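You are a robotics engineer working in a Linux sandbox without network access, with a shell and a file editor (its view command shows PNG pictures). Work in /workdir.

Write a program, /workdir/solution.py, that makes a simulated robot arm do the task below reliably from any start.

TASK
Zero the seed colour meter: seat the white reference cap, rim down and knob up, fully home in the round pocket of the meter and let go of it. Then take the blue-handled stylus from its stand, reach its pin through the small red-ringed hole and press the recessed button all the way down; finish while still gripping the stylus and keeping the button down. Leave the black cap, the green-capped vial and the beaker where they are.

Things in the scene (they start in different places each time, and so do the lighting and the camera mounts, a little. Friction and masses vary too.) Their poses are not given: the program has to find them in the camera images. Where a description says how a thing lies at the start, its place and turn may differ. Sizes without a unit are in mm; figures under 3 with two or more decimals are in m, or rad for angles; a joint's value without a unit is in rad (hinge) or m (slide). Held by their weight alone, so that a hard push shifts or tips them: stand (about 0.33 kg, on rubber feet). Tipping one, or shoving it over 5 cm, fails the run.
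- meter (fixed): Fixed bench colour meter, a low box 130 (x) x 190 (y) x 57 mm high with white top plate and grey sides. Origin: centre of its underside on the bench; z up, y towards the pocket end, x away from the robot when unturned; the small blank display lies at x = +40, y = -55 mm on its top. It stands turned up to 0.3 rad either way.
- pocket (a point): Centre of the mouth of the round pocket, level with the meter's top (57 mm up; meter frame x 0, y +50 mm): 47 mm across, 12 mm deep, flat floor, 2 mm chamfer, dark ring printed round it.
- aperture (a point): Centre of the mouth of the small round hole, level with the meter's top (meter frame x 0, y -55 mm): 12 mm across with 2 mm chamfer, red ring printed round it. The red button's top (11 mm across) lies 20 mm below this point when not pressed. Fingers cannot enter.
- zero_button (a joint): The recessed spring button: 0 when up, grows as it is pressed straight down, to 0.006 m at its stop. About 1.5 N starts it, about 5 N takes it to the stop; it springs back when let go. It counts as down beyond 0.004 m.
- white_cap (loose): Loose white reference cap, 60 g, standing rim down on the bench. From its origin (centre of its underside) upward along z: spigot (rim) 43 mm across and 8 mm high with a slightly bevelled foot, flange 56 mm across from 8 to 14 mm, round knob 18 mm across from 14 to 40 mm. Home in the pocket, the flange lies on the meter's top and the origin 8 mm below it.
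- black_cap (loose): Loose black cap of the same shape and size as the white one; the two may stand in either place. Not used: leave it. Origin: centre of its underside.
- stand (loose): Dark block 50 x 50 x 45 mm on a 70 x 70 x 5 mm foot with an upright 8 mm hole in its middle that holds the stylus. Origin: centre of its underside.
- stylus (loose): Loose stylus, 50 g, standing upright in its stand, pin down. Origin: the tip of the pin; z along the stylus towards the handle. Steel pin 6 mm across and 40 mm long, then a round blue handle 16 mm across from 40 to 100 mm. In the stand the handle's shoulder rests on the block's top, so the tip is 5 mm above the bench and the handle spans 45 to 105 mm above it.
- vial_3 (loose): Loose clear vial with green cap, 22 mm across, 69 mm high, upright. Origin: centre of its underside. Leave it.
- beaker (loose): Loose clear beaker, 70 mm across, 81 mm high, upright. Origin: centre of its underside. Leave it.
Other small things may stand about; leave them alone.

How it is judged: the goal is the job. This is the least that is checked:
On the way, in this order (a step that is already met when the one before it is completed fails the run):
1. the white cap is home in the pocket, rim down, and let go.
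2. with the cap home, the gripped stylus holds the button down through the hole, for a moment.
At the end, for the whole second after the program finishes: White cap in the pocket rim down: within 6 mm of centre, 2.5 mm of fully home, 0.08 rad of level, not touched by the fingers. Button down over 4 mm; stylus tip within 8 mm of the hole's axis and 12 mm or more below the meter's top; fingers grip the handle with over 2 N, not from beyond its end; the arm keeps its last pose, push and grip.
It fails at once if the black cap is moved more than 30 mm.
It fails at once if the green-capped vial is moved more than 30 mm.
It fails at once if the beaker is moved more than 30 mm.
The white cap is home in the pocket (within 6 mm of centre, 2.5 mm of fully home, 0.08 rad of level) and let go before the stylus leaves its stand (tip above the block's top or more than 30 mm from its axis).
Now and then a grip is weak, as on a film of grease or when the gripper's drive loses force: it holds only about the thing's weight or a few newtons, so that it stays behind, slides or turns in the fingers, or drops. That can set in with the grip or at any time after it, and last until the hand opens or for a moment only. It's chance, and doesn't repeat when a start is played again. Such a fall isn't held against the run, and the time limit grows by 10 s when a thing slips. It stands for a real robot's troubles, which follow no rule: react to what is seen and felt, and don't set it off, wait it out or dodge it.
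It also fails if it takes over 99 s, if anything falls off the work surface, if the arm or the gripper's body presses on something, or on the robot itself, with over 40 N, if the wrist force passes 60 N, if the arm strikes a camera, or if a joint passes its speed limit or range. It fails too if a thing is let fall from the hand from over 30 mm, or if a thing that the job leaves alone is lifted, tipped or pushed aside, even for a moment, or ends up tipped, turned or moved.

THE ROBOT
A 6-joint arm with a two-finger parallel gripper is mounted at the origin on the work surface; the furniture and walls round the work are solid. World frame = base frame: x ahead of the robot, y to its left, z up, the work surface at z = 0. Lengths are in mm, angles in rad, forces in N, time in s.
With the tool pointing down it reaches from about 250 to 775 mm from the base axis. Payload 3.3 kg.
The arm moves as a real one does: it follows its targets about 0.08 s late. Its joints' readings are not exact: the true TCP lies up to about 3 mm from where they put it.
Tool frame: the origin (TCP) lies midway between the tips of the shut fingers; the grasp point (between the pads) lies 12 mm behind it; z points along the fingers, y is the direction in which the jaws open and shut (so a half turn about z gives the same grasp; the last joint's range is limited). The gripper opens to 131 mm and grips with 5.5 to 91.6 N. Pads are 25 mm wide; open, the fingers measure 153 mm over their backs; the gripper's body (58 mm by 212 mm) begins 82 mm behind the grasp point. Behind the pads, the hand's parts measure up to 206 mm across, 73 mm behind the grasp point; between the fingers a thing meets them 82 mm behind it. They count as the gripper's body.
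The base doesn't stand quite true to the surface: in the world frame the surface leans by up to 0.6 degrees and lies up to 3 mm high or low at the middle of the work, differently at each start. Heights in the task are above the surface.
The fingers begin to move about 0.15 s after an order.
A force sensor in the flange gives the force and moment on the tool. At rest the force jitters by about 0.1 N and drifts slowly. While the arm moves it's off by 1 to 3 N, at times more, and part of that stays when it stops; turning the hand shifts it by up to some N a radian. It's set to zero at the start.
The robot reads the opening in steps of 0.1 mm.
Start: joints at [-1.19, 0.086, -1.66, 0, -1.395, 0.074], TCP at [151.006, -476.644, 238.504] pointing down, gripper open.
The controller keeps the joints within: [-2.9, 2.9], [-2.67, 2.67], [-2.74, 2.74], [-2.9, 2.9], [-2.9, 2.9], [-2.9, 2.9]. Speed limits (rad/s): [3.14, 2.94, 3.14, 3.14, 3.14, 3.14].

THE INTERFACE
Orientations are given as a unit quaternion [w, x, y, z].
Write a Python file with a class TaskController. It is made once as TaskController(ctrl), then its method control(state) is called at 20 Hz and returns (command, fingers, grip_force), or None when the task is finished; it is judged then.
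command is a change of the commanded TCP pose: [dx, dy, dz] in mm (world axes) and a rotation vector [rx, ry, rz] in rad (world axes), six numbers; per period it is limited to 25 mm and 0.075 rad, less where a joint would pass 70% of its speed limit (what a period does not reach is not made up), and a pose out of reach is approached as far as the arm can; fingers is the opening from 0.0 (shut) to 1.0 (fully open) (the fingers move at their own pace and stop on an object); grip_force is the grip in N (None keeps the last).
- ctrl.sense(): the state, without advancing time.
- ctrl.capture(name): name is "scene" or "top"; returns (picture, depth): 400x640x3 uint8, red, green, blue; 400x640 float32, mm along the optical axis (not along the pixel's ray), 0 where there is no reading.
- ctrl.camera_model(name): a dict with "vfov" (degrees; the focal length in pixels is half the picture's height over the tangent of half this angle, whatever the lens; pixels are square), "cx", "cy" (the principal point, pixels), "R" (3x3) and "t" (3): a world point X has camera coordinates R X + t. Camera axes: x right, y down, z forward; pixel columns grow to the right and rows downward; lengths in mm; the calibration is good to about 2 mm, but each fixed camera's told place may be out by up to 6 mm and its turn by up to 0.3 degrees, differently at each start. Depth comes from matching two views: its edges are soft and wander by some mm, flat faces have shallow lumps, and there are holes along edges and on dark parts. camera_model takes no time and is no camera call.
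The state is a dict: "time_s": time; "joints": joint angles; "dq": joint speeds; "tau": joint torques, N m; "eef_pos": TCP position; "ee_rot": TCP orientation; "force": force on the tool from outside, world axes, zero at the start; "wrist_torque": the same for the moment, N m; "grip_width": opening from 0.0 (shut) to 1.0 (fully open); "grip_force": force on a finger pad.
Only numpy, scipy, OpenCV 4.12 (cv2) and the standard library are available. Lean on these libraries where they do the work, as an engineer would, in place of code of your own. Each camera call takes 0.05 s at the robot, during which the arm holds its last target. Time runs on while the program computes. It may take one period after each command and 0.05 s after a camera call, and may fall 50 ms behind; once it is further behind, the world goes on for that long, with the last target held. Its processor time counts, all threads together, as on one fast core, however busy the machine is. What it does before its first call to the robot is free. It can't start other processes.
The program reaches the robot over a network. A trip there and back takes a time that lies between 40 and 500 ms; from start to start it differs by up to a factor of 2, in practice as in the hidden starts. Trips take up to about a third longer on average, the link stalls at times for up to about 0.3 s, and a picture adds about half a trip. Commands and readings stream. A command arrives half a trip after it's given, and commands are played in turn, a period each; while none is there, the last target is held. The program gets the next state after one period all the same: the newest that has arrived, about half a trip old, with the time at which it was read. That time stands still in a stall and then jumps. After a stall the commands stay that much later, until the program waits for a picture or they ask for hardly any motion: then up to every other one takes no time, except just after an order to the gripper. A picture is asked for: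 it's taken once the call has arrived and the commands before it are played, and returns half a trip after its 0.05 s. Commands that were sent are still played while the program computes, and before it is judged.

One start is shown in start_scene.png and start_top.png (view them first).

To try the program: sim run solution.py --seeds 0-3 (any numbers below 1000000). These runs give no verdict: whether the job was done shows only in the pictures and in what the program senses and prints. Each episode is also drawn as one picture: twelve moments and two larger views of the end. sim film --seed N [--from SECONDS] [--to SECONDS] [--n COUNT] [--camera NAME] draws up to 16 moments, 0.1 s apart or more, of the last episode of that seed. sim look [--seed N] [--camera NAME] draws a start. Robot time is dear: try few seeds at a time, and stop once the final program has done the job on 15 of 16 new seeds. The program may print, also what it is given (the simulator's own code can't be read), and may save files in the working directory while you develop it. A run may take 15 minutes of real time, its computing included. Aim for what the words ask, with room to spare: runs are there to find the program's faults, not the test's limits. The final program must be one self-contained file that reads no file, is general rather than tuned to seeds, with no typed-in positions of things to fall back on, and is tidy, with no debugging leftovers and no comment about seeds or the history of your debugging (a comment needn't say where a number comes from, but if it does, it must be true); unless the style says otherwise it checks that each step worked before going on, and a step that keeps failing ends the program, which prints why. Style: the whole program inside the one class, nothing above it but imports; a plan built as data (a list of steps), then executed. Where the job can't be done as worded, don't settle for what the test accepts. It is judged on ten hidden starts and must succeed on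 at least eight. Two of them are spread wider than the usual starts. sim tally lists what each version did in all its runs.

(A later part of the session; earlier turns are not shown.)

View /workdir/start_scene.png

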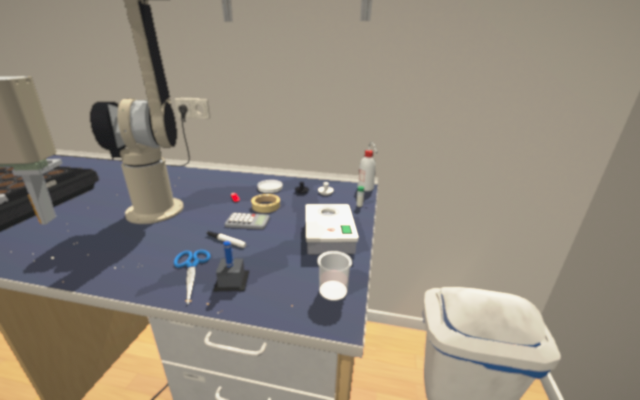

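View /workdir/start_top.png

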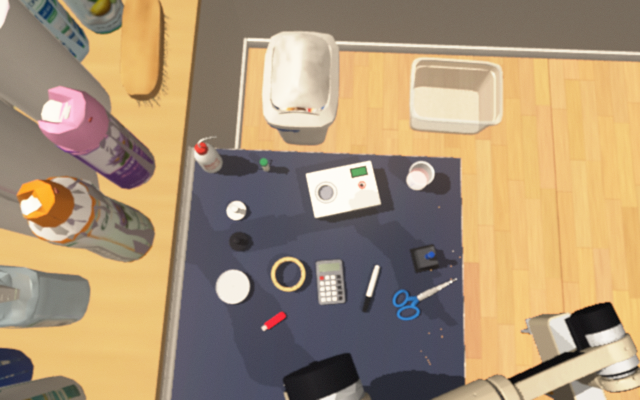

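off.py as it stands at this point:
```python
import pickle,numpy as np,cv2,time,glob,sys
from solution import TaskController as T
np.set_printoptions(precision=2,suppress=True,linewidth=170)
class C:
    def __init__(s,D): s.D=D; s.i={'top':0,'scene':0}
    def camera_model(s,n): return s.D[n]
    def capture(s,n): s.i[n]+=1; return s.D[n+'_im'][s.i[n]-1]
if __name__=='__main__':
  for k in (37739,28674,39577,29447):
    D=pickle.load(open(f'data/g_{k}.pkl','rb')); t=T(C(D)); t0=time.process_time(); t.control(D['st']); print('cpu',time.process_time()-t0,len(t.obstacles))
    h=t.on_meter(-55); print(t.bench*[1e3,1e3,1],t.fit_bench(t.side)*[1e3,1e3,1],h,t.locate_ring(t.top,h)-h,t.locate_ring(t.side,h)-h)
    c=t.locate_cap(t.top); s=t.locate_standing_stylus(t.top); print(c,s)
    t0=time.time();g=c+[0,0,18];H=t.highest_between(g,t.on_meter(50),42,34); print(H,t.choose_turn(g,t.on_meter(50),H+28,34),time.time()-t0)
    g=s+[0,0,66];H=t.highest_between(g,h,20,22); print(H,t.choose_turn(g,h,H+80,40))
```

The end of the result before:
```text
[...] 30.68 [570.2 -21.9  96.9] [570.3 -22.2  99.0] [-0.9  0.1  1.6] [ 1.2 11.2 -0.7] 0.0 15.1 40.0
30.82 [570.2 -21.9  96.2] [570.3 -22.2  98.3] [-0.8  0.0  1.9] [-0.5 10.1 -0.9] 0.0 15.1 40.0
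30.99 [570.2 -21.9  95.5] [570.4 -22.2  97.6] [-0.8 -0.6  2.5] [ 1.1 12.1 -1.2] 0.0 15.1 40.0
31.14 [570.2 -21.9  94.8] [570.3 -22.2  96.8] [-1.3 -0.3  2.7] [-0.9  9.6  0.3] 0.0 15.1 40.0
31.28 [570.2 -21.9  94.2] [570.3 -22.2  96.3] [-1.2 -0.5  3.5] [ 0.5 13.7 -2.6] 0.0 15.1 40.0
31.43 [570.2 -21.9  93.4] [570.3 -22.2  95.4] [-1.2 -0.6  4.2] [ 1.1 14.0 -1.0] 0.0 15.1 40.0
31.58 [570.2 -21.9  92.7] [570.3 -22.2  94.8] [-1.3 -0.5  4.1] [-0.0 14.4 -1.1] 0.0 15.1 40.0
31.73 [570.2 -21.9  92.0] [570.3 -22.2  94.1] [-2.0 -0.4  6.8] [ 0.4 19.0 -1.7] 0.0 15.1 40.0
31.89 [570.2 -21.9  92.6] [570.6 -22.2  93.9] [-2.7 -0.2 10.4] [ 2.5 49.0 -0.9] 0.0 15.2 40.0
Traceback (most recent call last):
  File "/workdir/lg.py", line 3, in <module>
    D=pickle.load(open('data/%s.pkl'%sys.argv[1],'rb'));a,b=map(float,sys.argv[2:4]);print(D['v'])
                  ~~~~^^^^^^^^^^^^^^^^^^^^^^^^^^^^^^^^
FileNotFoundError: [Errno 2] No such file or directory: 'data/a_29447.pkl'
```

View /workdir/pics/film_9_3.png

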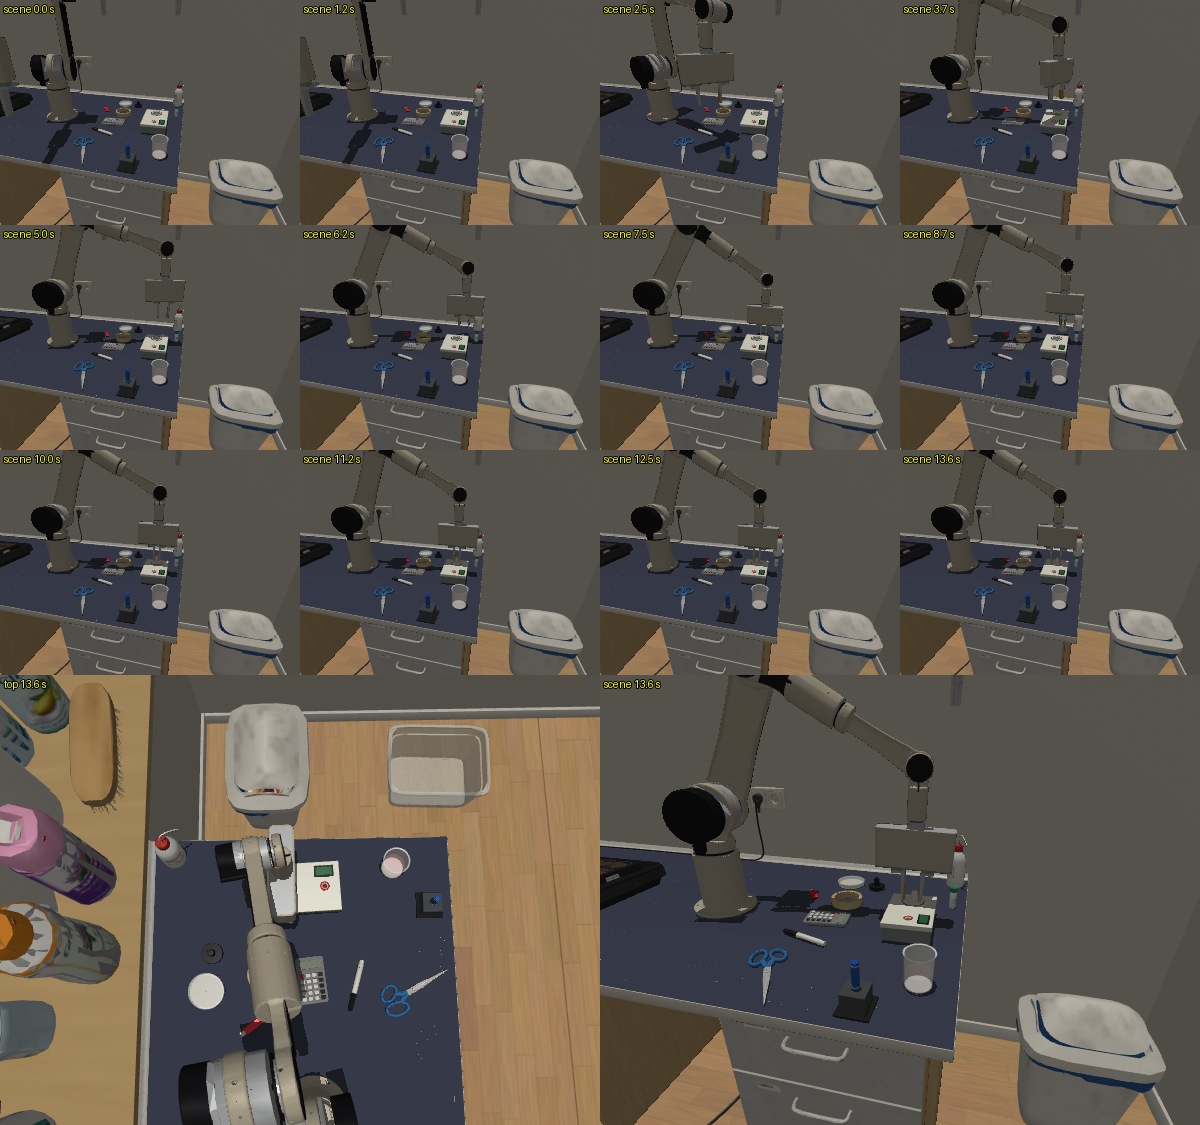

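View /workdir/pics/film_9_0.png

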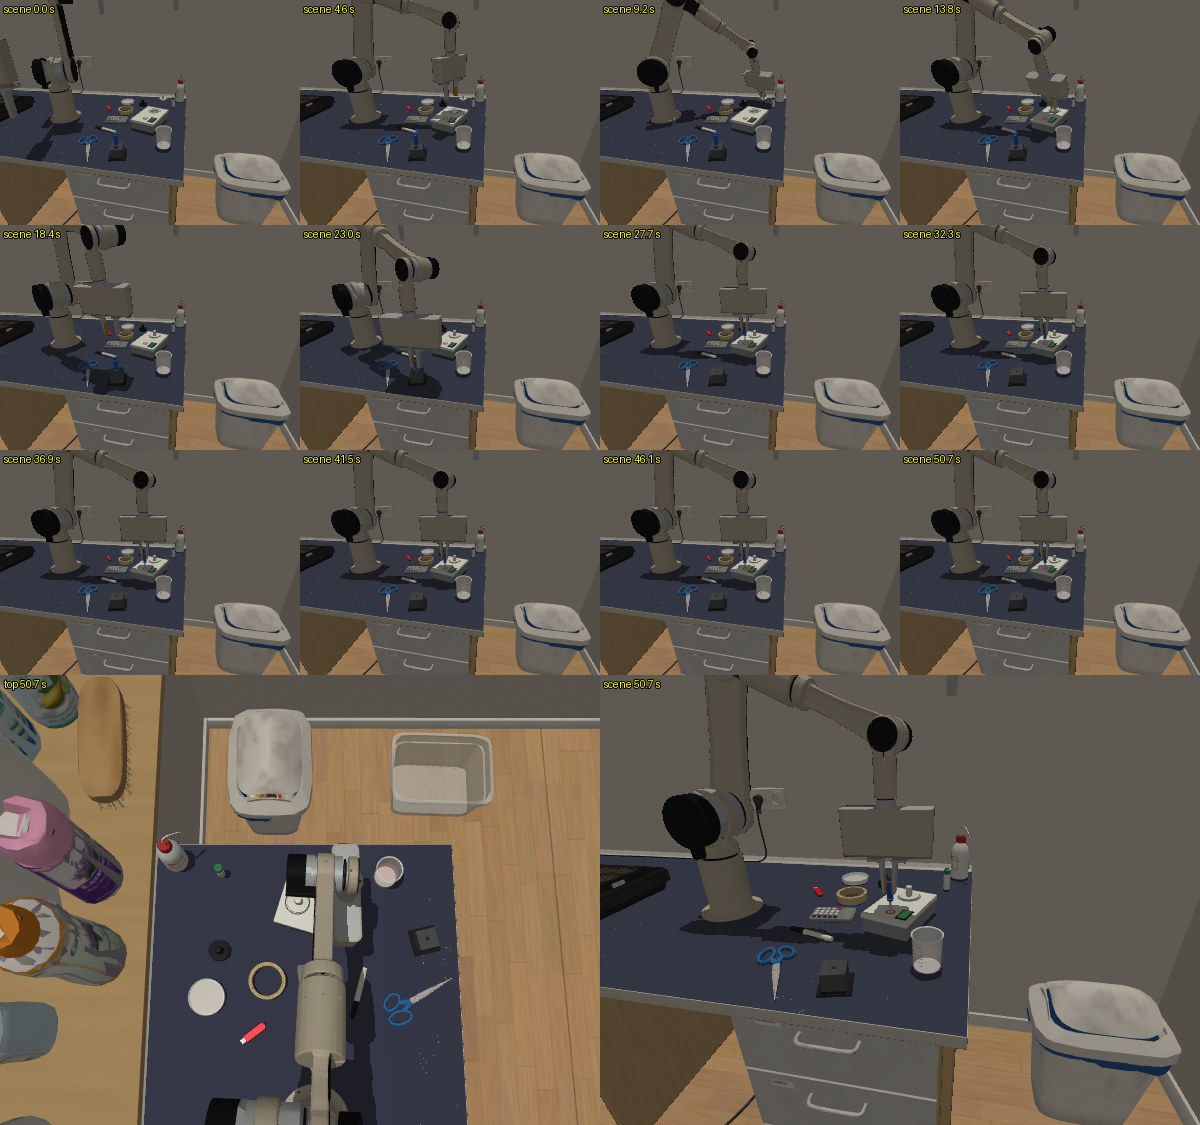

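```bash
cd /workdir; cat > rp.py <<'E'
from off import *
class C2:
    def __init__(s,D): s.D=D
    def camera_model(s,n): return s.D['m'][n]
    def capture(s,n): s.i+=1; assert s.D['shots'][s.i-1][0]==n; return s.D['shots'][s.i-1][1]
def load(f):
    D=pickle.load(open(f,'rb')); t=T(C2(D)); t.__dict__.update(D['v'])
    for n in t.cameras: t.cameras[n]['eye']=D['shots'][-1][3][n].copy()
    def view(i,k=1):
        i%=len(D['shots']); t.ctrl.i=i; t.state=D['shots'][i][2]; return t.look(D['shots'][i][0],k)
    return D,t,view
E
cat > o3.py <<'E'
from rp import *
rows=[]
for f in sorted(glob.glob('data/a_*')):
    D,t,view=load(f); print(f,[s[0][0] for s in D['shots']]); r=[];r2=[]
    for i in (0,3,8,9,10,5,7):
        v=view(i,2 if i in(0,5) else 1); c=t.tip+[0,0,70] if i<5 else t.state['eef_pos']+[0,0,4]
        if i in (5,7): c=t.on_meter(50)
        p=(c-v['camera']['eye'])@v['camera']['matrix'].T; u,w=(p[:2]/p[2]).round().astype(int); sl=np.s_[w-22:w+23,u-22:u+23]
        a=v['colour'][sl][...,::-1].astype('u1'); d=cv2.applyColorMap(np.clip(np.nan_to_num(v['depth'][sl]-p[2] if i not in(5,7) else 2*(t.height(t.cloud(v))[sl]-67))*4+128,0,255).astype('u1'),cv2.COLORMAP_TURBO)
        a,d=[cv2.resize(x,None,fx=6,fy=6,interpolation=0) for x in(a,d)]
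        cs=cv2.findContours(cv2.resize(np.uint8(t.blue(v)[sl]),None,fx=6,fy=6,interpolation=0),0,1)[0]; cv2.drawContours(d,cs,-1,(255,255,255))
        r.append(a);r2.append(d)
        if i in(3,8,9,10):
            m=np.zeros((400,640),bool);m[sl]=t.blue(v)[sl]; m=ndimage.binary_erosion(m,np.ones((1,3)))
            P=t.cloud(v)[m]-c;P=P[np.isfinite(P[:,0])&(abs(P[:,2])<24)]; s=(c-v['camera']['eye'])*[1,1,0];P+=7.5*s/np.linalg.norm(s)
            print(i,len(P),np.polyfit(P[:,2]/70,P[:,:2],1).ravel())
    rows+=[np.hstack(r),np.hstack(r2)]
cv2.imwrite('pics/a.png',np.vstack(rows))
E
python3 o3.py
```

View /workdir/pics/a.png

```text
data/a_28674.pkl ['t', 't', 't', 's', 's', 't', 't', 's', 's', 's', 's']
Traceback (most recent call last):
  File "/workdir/o3.py", line 14, in <module>
    m=np.zeros((400,640),bool);m[sl]=t.blue(v)[sl]; m=ndimage.binary_erosion(m,np.ones((1,3)))
                                                      ^^^^^^^
NameError: name 'ndimage' is not defined
```

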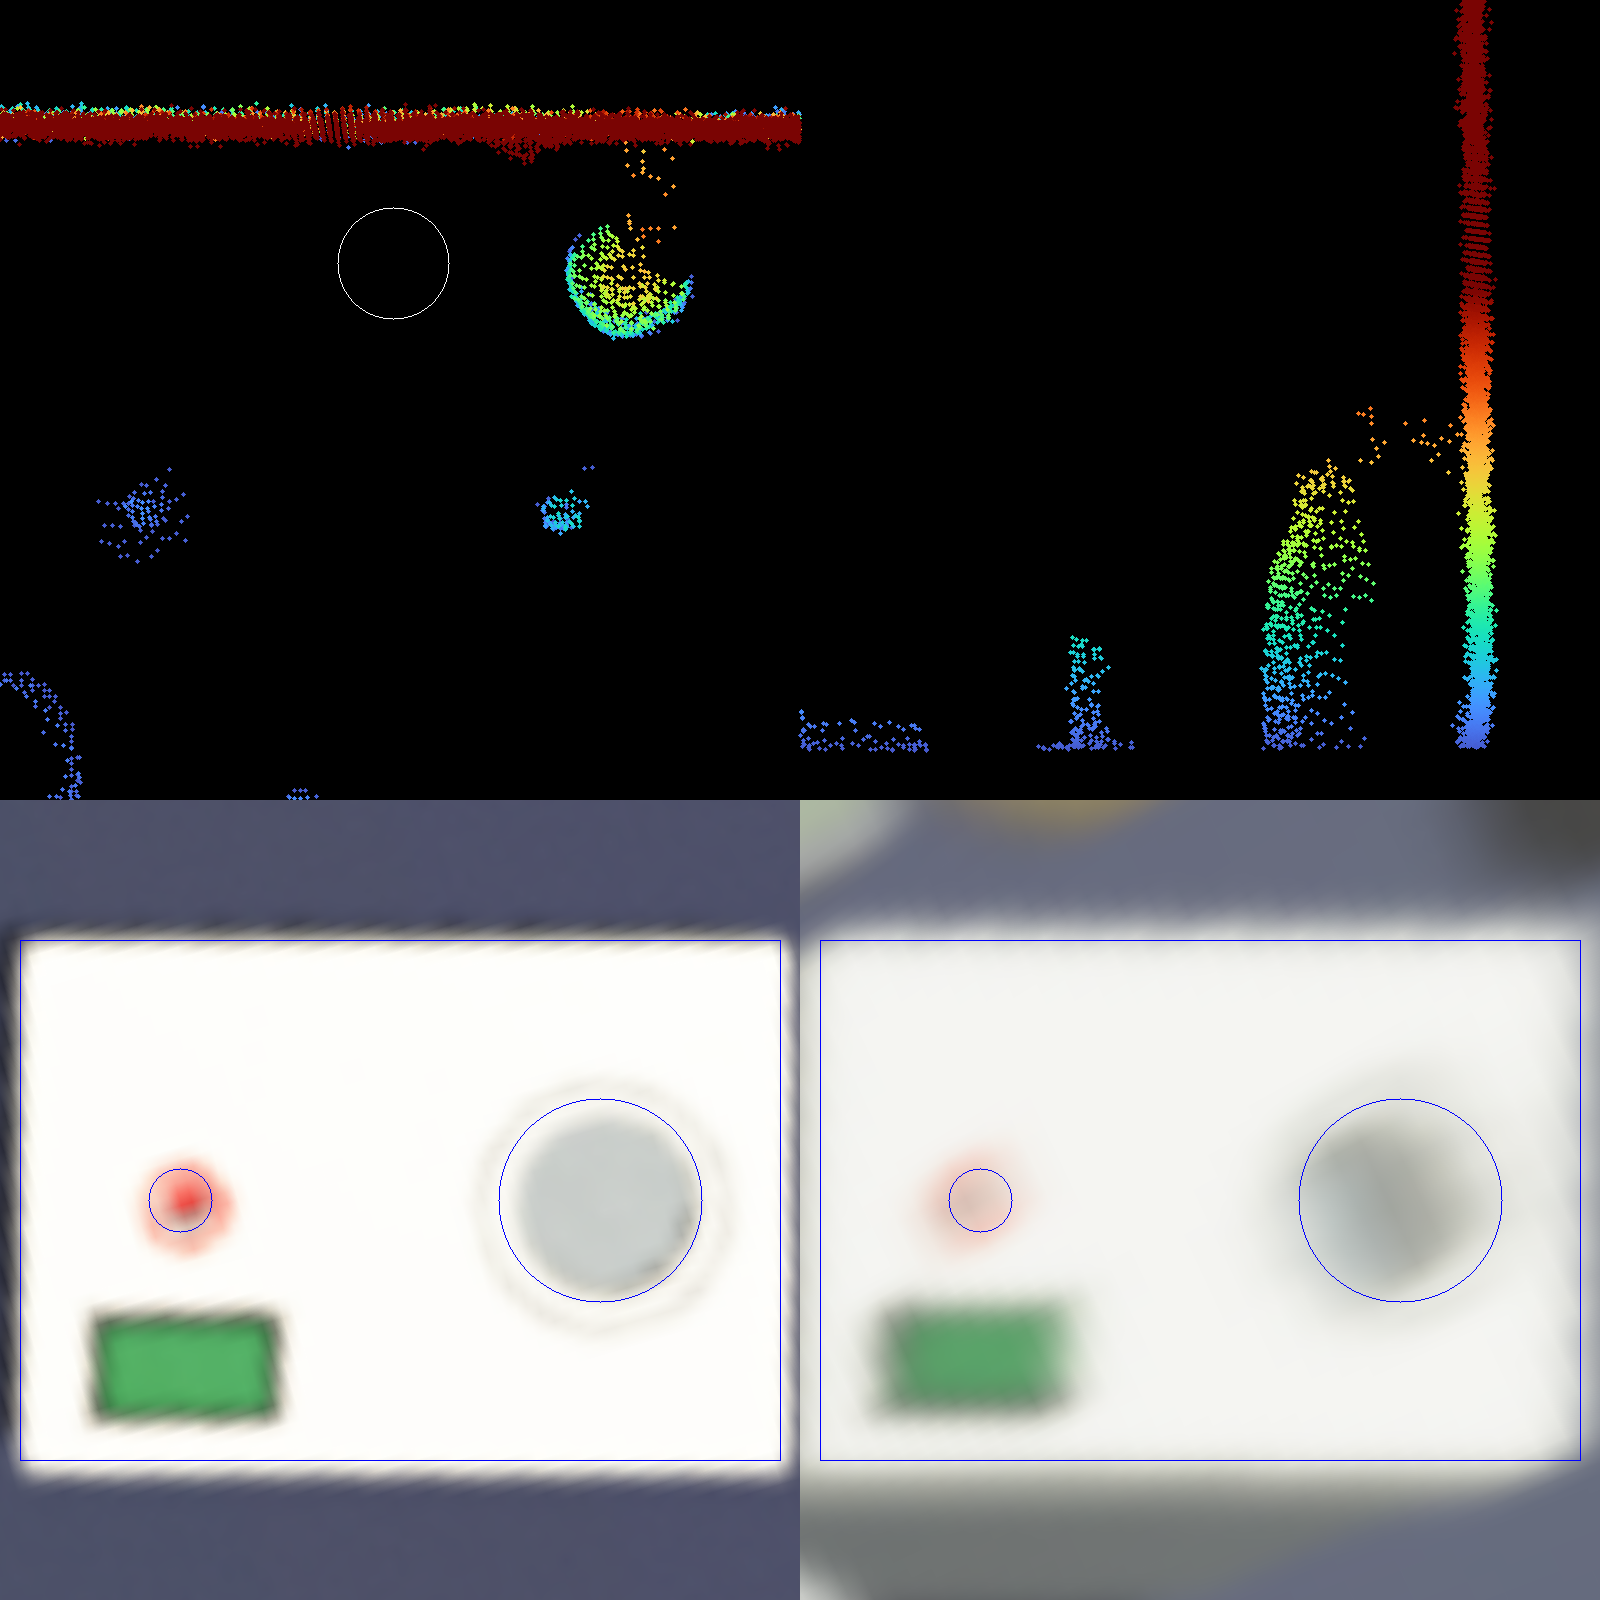

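```bash
cd /workdir; sed -i '1a from scipy import ndimage' rp.py; python3 o3.py
```

View /workdir/pics/a.png

```text
data/a_28674.pkl ['t', 't', 't', 's', 's', 't', 't', 's', 's', 's', 's']
3 71 [-1.21 11.46 -2.32  5.67]
8 6 [ -1.53 -12.69  -1.17   2.86]
9 13 [-2.04 -5.38 -1.87  4.67]
10 4 [-0.08  2.75 -1.98  4.21]
data/a_37739.pkl ['t', 't', 't', 's', 's', 't', 't', 's', 's', 's', 's']
3 68 [-1.06  3.34 -5.83  6.51]
8 2 [-1.23 17.4  -3.55 11.03]
Traceback (most recent call last):
  File "/workdir/o3.py", line 16, in <module>
    print(i,len(P),np.polyfit(P[:,2]/70,P[:,:2],1).ravel())
                   ~~~~~~~~~~^^^^^^^^^^^^^^^^^^^^^
TypeError: expected non-empty vector for x
```

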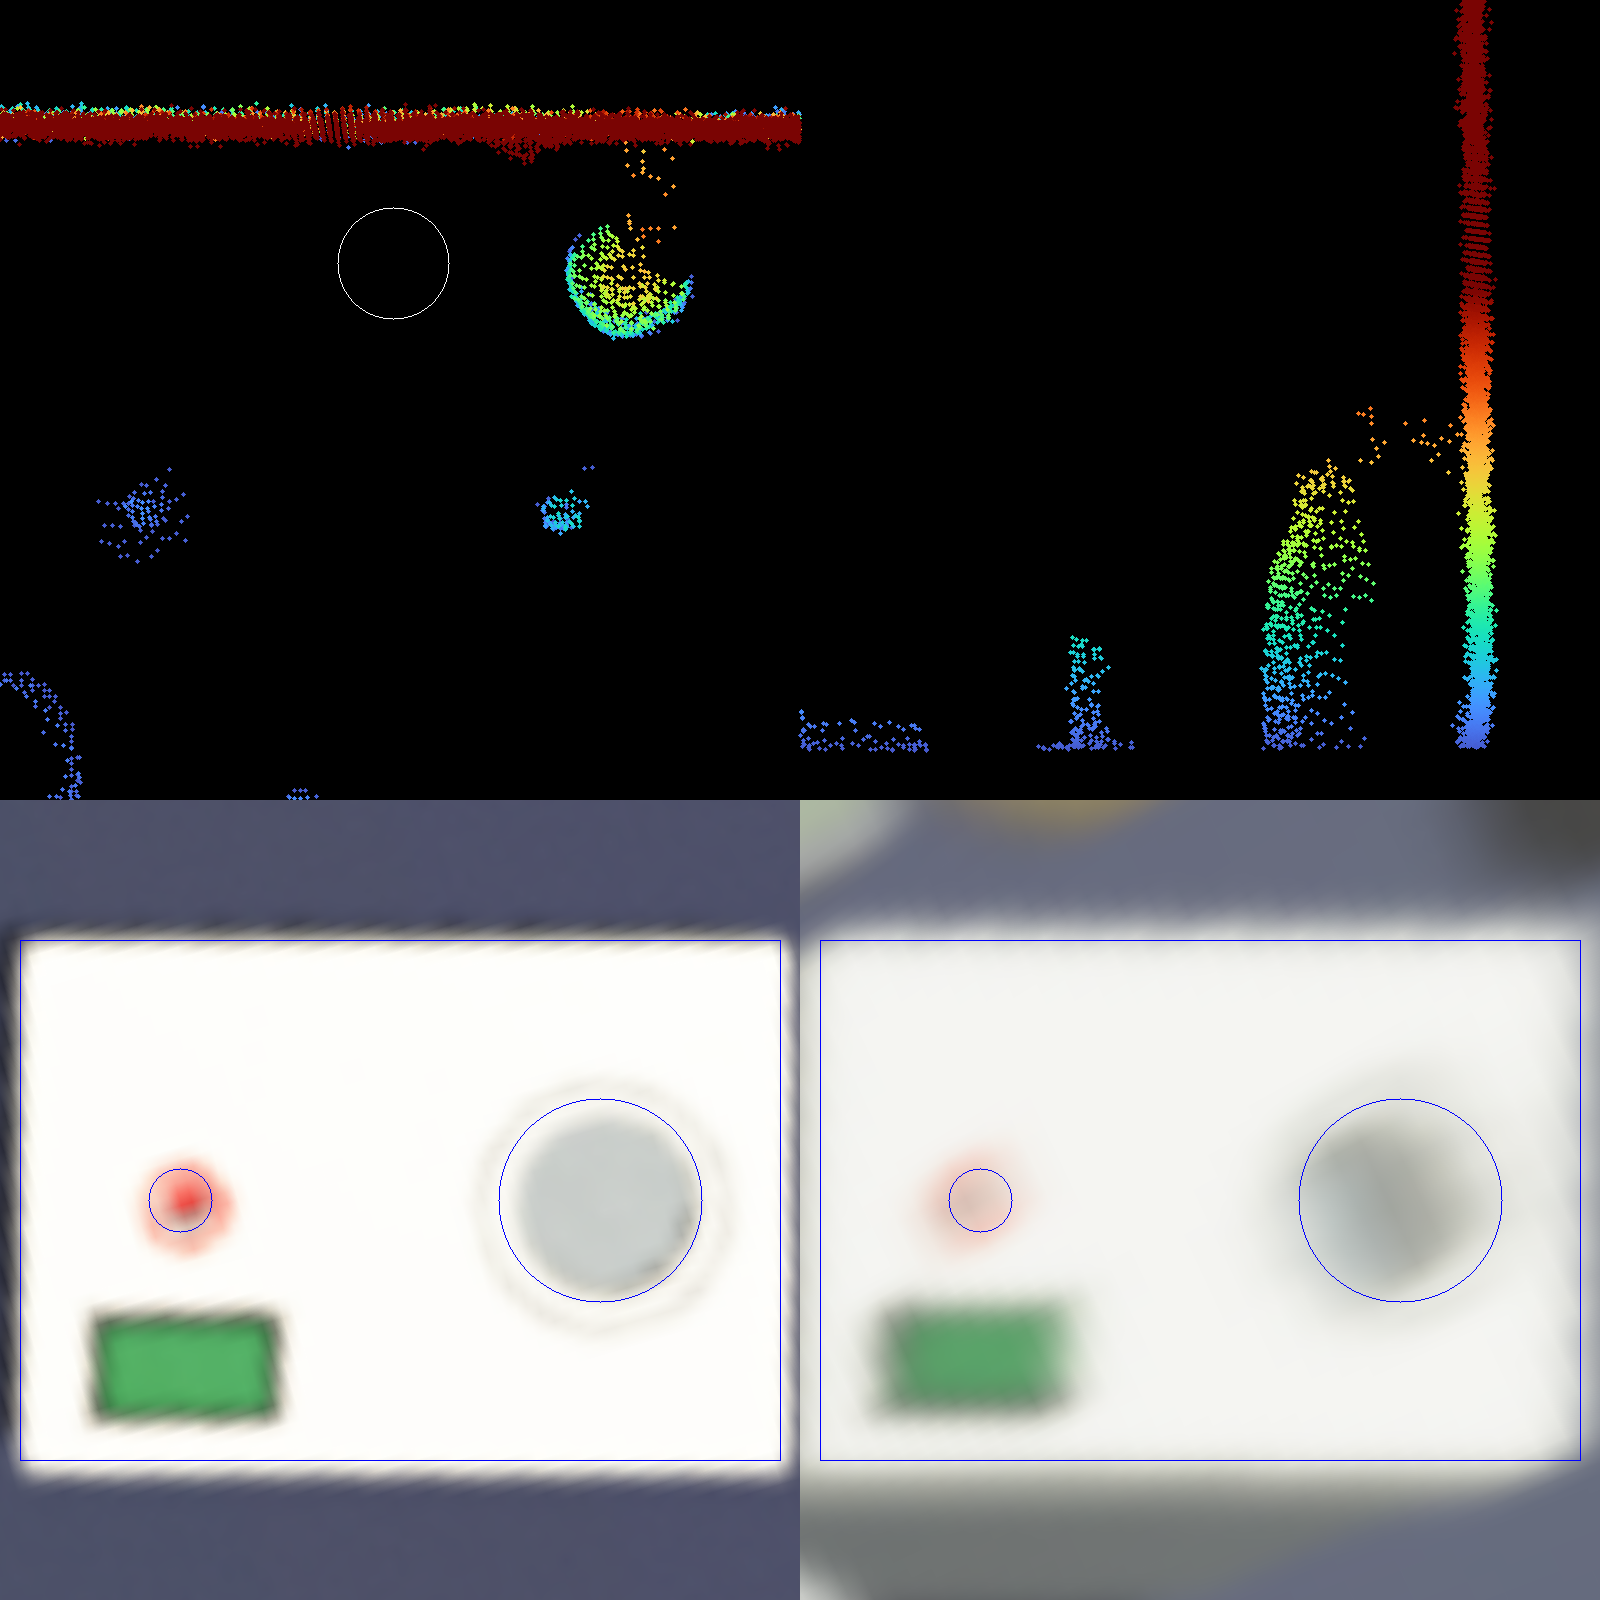

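```bash
cd /workdir; sed -i 's/if i in(3,8,9,10)/if i in(3,)/; s#pics/a.png#pics/c.png#' o3.py; python3 o3.py
```

View /workdir/pics/c.png

```text
data/a_28674.pkl ['t', 't', 't', 's', 's', 't', 't', 's', 's', 's', 's']
3 71 [-1.21 11.46 -2.32  5.67]
data/a_37739.pkl ['t', 't', 't', 's', 's', 't', 't', 's', 's', 's', 's']
3 68 [-1.06  3.34 -5.83  6.51]
data/a_39577.pkl ['t', 't', 't', 's', 's', 't', 't', 's', 's', 's', 's']
3 56 [ 6.42 -7.84 -5.8   7.9 ]
```

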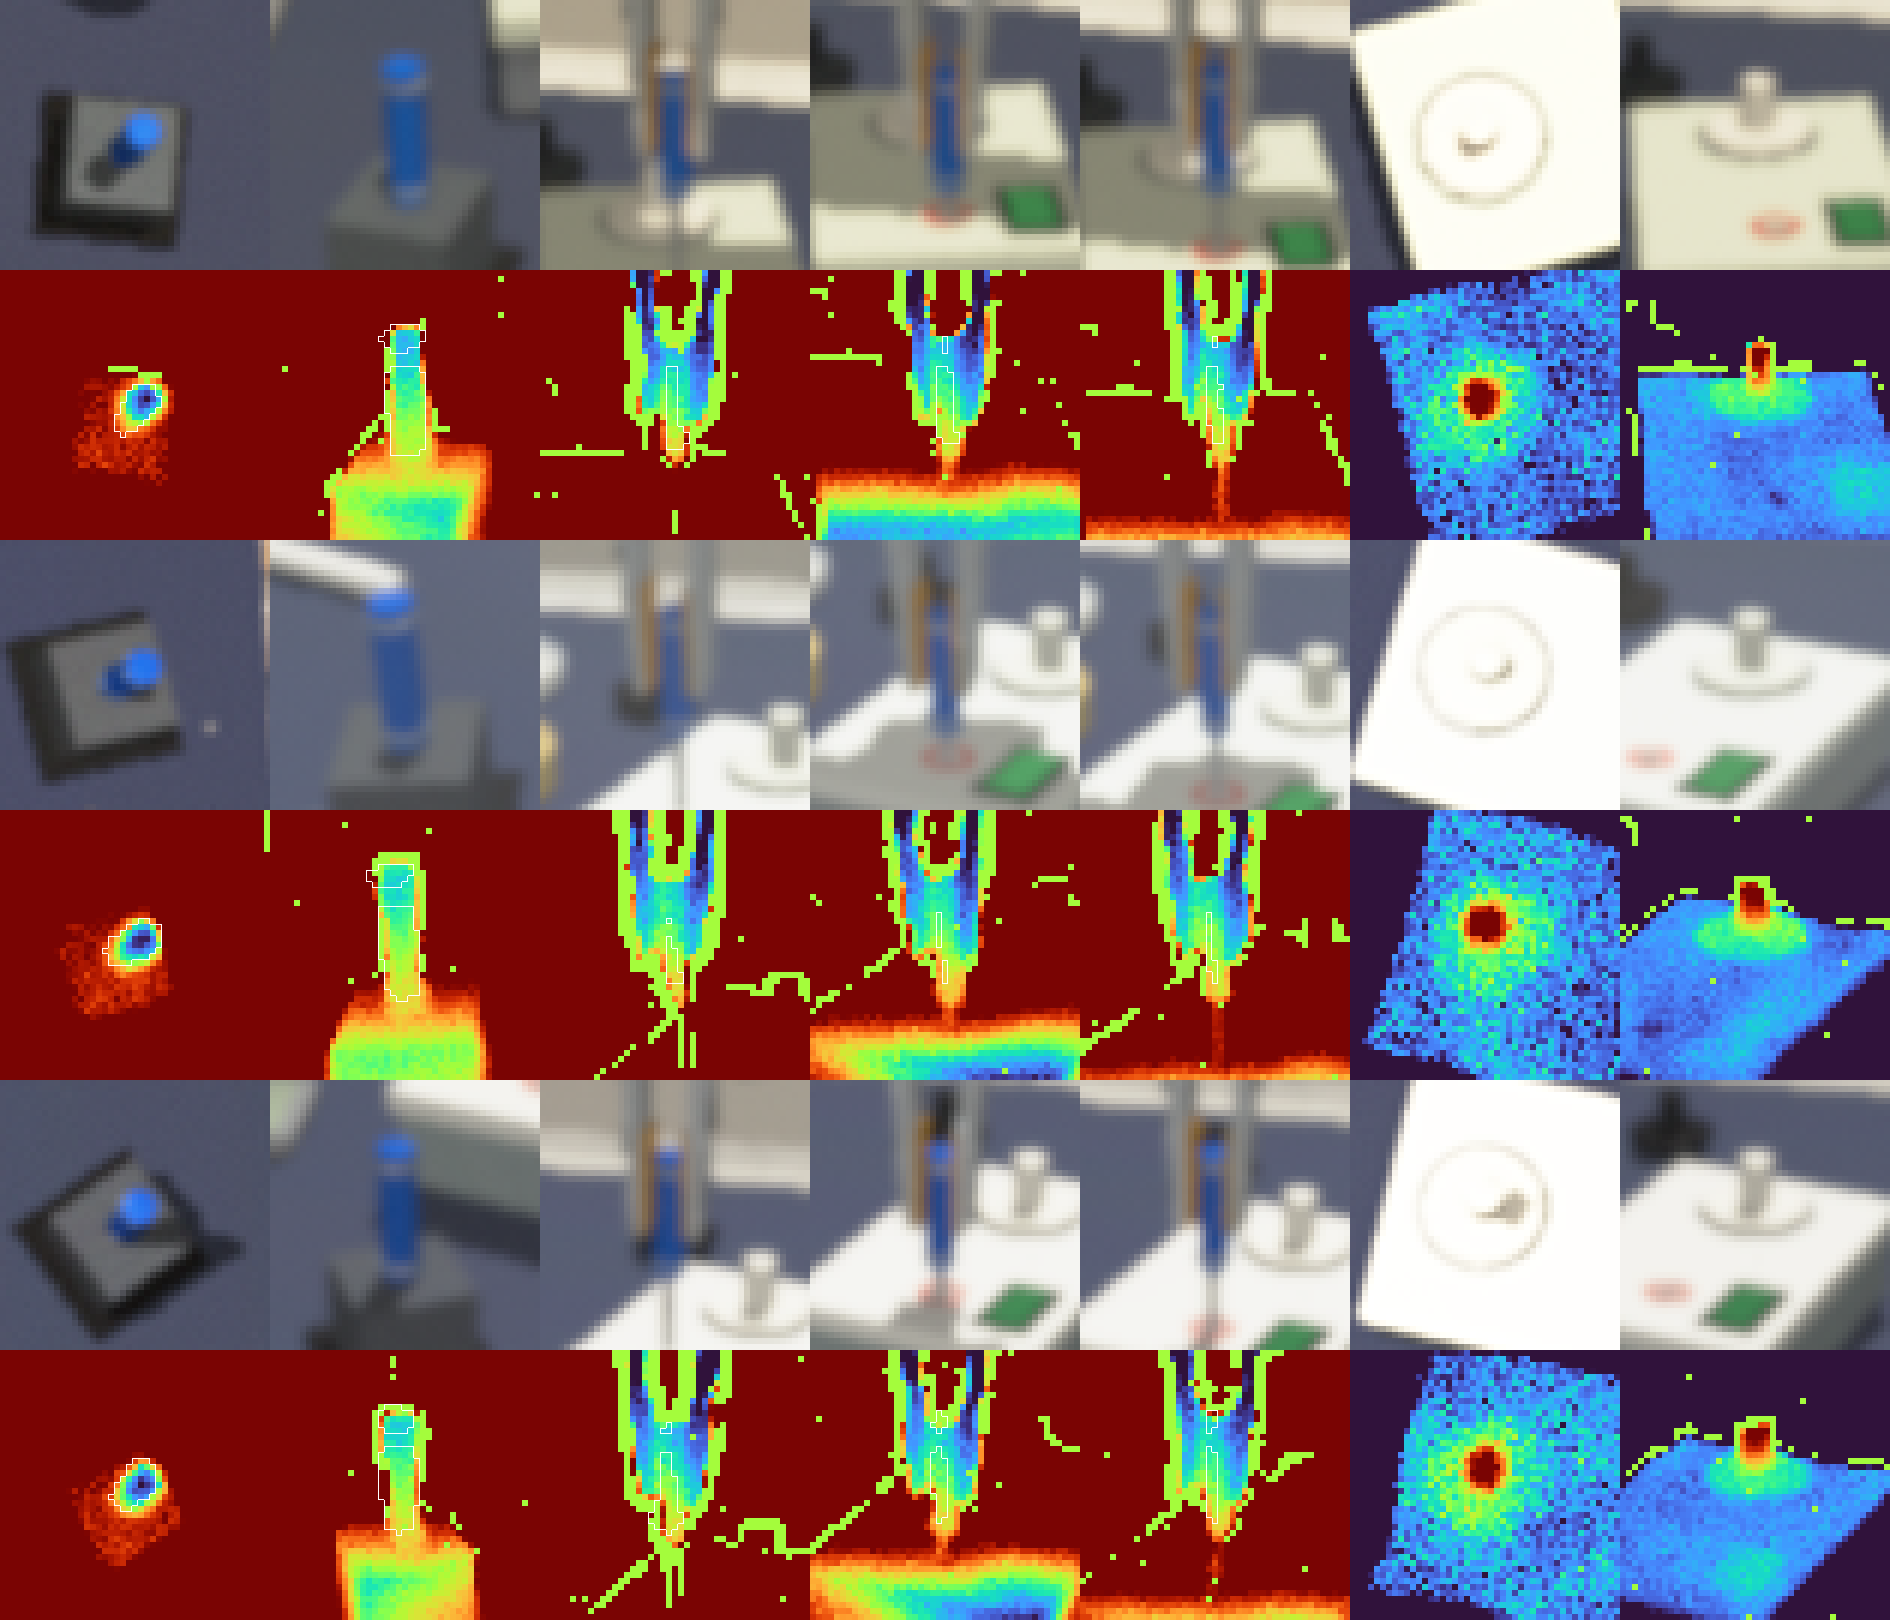

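```bash
cd /workdir; cat > o4.py <<'E'
from rp import *
for f in sorted(glob.glob('data/a_*')):
    D,t,view=load(f); L=[l[0] for l in D['log']]; g=lambda k:np.array([l[k] for l in L]); T_,F,M,P=g('time_s'),g('force'),g('wrist_torque')*1e3,g('eef_pos')
    z0=t.on_meter(-55)[2]+66
    i0=np.where((T_>24)&(P[:,2]<z0+4.6)&(abs(P[:,1]-t.on_meter(-55)[1])<5))[0][0]; b=slice(i0+3,i0+9)
    F=F-F[b].mean(0);M=M-M[b].mean(0); k=(T_>24)&(F[:,2]>9); f_,m_=F[k].mean(0),M[k].mean(0)
    k2=(T_>T_[k][-1]+2)&(np.hypot(F[:,0],F[:,1])>1.5)
    print(f_,m_,'lever',np.polyfit(F[k2,0],M[k2,1],1),np.polyfit(F[k2,1],M[k2,0],1))
    for Lv in (200,230,260,290): print(Lv,np.array([-m_[1]-Lv*f_[0],m_[0]-Lv*f_[1]])/f_[2])
    v=view(0,3); h=t.height(t.cloud(v)); 
    for bl in t.blobs(t.blue(v),15):
        if np.nanmax(h[bl])>80 and np.nanmax(h[bl])<130:
            B=v['colour'][...,2][bl]; w=np.clip(B/B.max()-.7,0,.2); print('disc',t.at_height(v,np.average(v['camera']['rays'][bl],0,w),105)-t.tip,np.nanmax(h[bl]),bl.sum())
    for v in (view(5,2),view(7)):
        X=t.cloud(v).reshape(-1,3); H=t.height(X)-57; d=X-t.on_meter(50); r=np.hypot(d[:,0],d[:,1])
        k=(r<30)&(H>18); w=H[k]-18
        print('knob',np.average(d[k],0,w),H[k].max(),'flange',np.median(H[(r>16)&(r<24)&(d[:,1]<5)]),'plate',np.median(H[(r>34)&(r<42)&(d[:,1]<5)]))
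E
python3 o4.py
```

```text
[-2.76  0.24 13.21] [112.3  649.68   1.39] lever [-244.88  -93.  ] [256.93  12.2 ]
200 [-7.33  4.86]
230 [-1.05  4.32]
260 [5.23 3.77]
290 [11.5   3.23]
disc [ -1.89   1.68 100.02] 106.60777450432029 44
knob [-2.08 -0.25 27.52] 32.465859092423784 flange 4.951268697733084 plate -1.9772638474251991
knob [ 2.18 -2.74 28.38] 32.429152760888314 flange 6.451346091023986 plate -0.4826675436785308
[-2.51  0.   13.96] [102.4  680.96  11.72] lever [-272.21  -53.8 ] [269.3  -42.88]
200 [-12.88   7.31]
230 [-7.49  7.3 ]
260 [-2.11  7.3 ]
290 [3.28 7.29]
disc [ -1.54   2.82 100.02] 105.67803385079591 53
knob [ 4.03 -0.52 28.46] 33.93633934451465 flange 7.919156832100029 plate 0.6346832781913676
knob [ 1.12 -2.29 27.01] 31.602119336252173 flange 6.129546201286757 plate -0.2607006712619011
[-1.79  0.19 13.33] [ 67.06 502.81   8.14] lever [-261.47  -86.49] [270.1  -24.49]
200 [-10.81   2.17]
230 [-6.77  1.74]
260 [-2.74  1.31]
290 [1.3  0.88]
disc [ -2.24   2.24 100.01] 105.33450855918815 46
knob [ 1.19 -0.61 27.27] 31.120871952500167 flange 6.380984324513435 plate 0.21840330566622512
knob [ 0.02 -2.53 26.58] 30.822021725845616 flange 5.2107310150314206 plate -0.4088625671394901
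```

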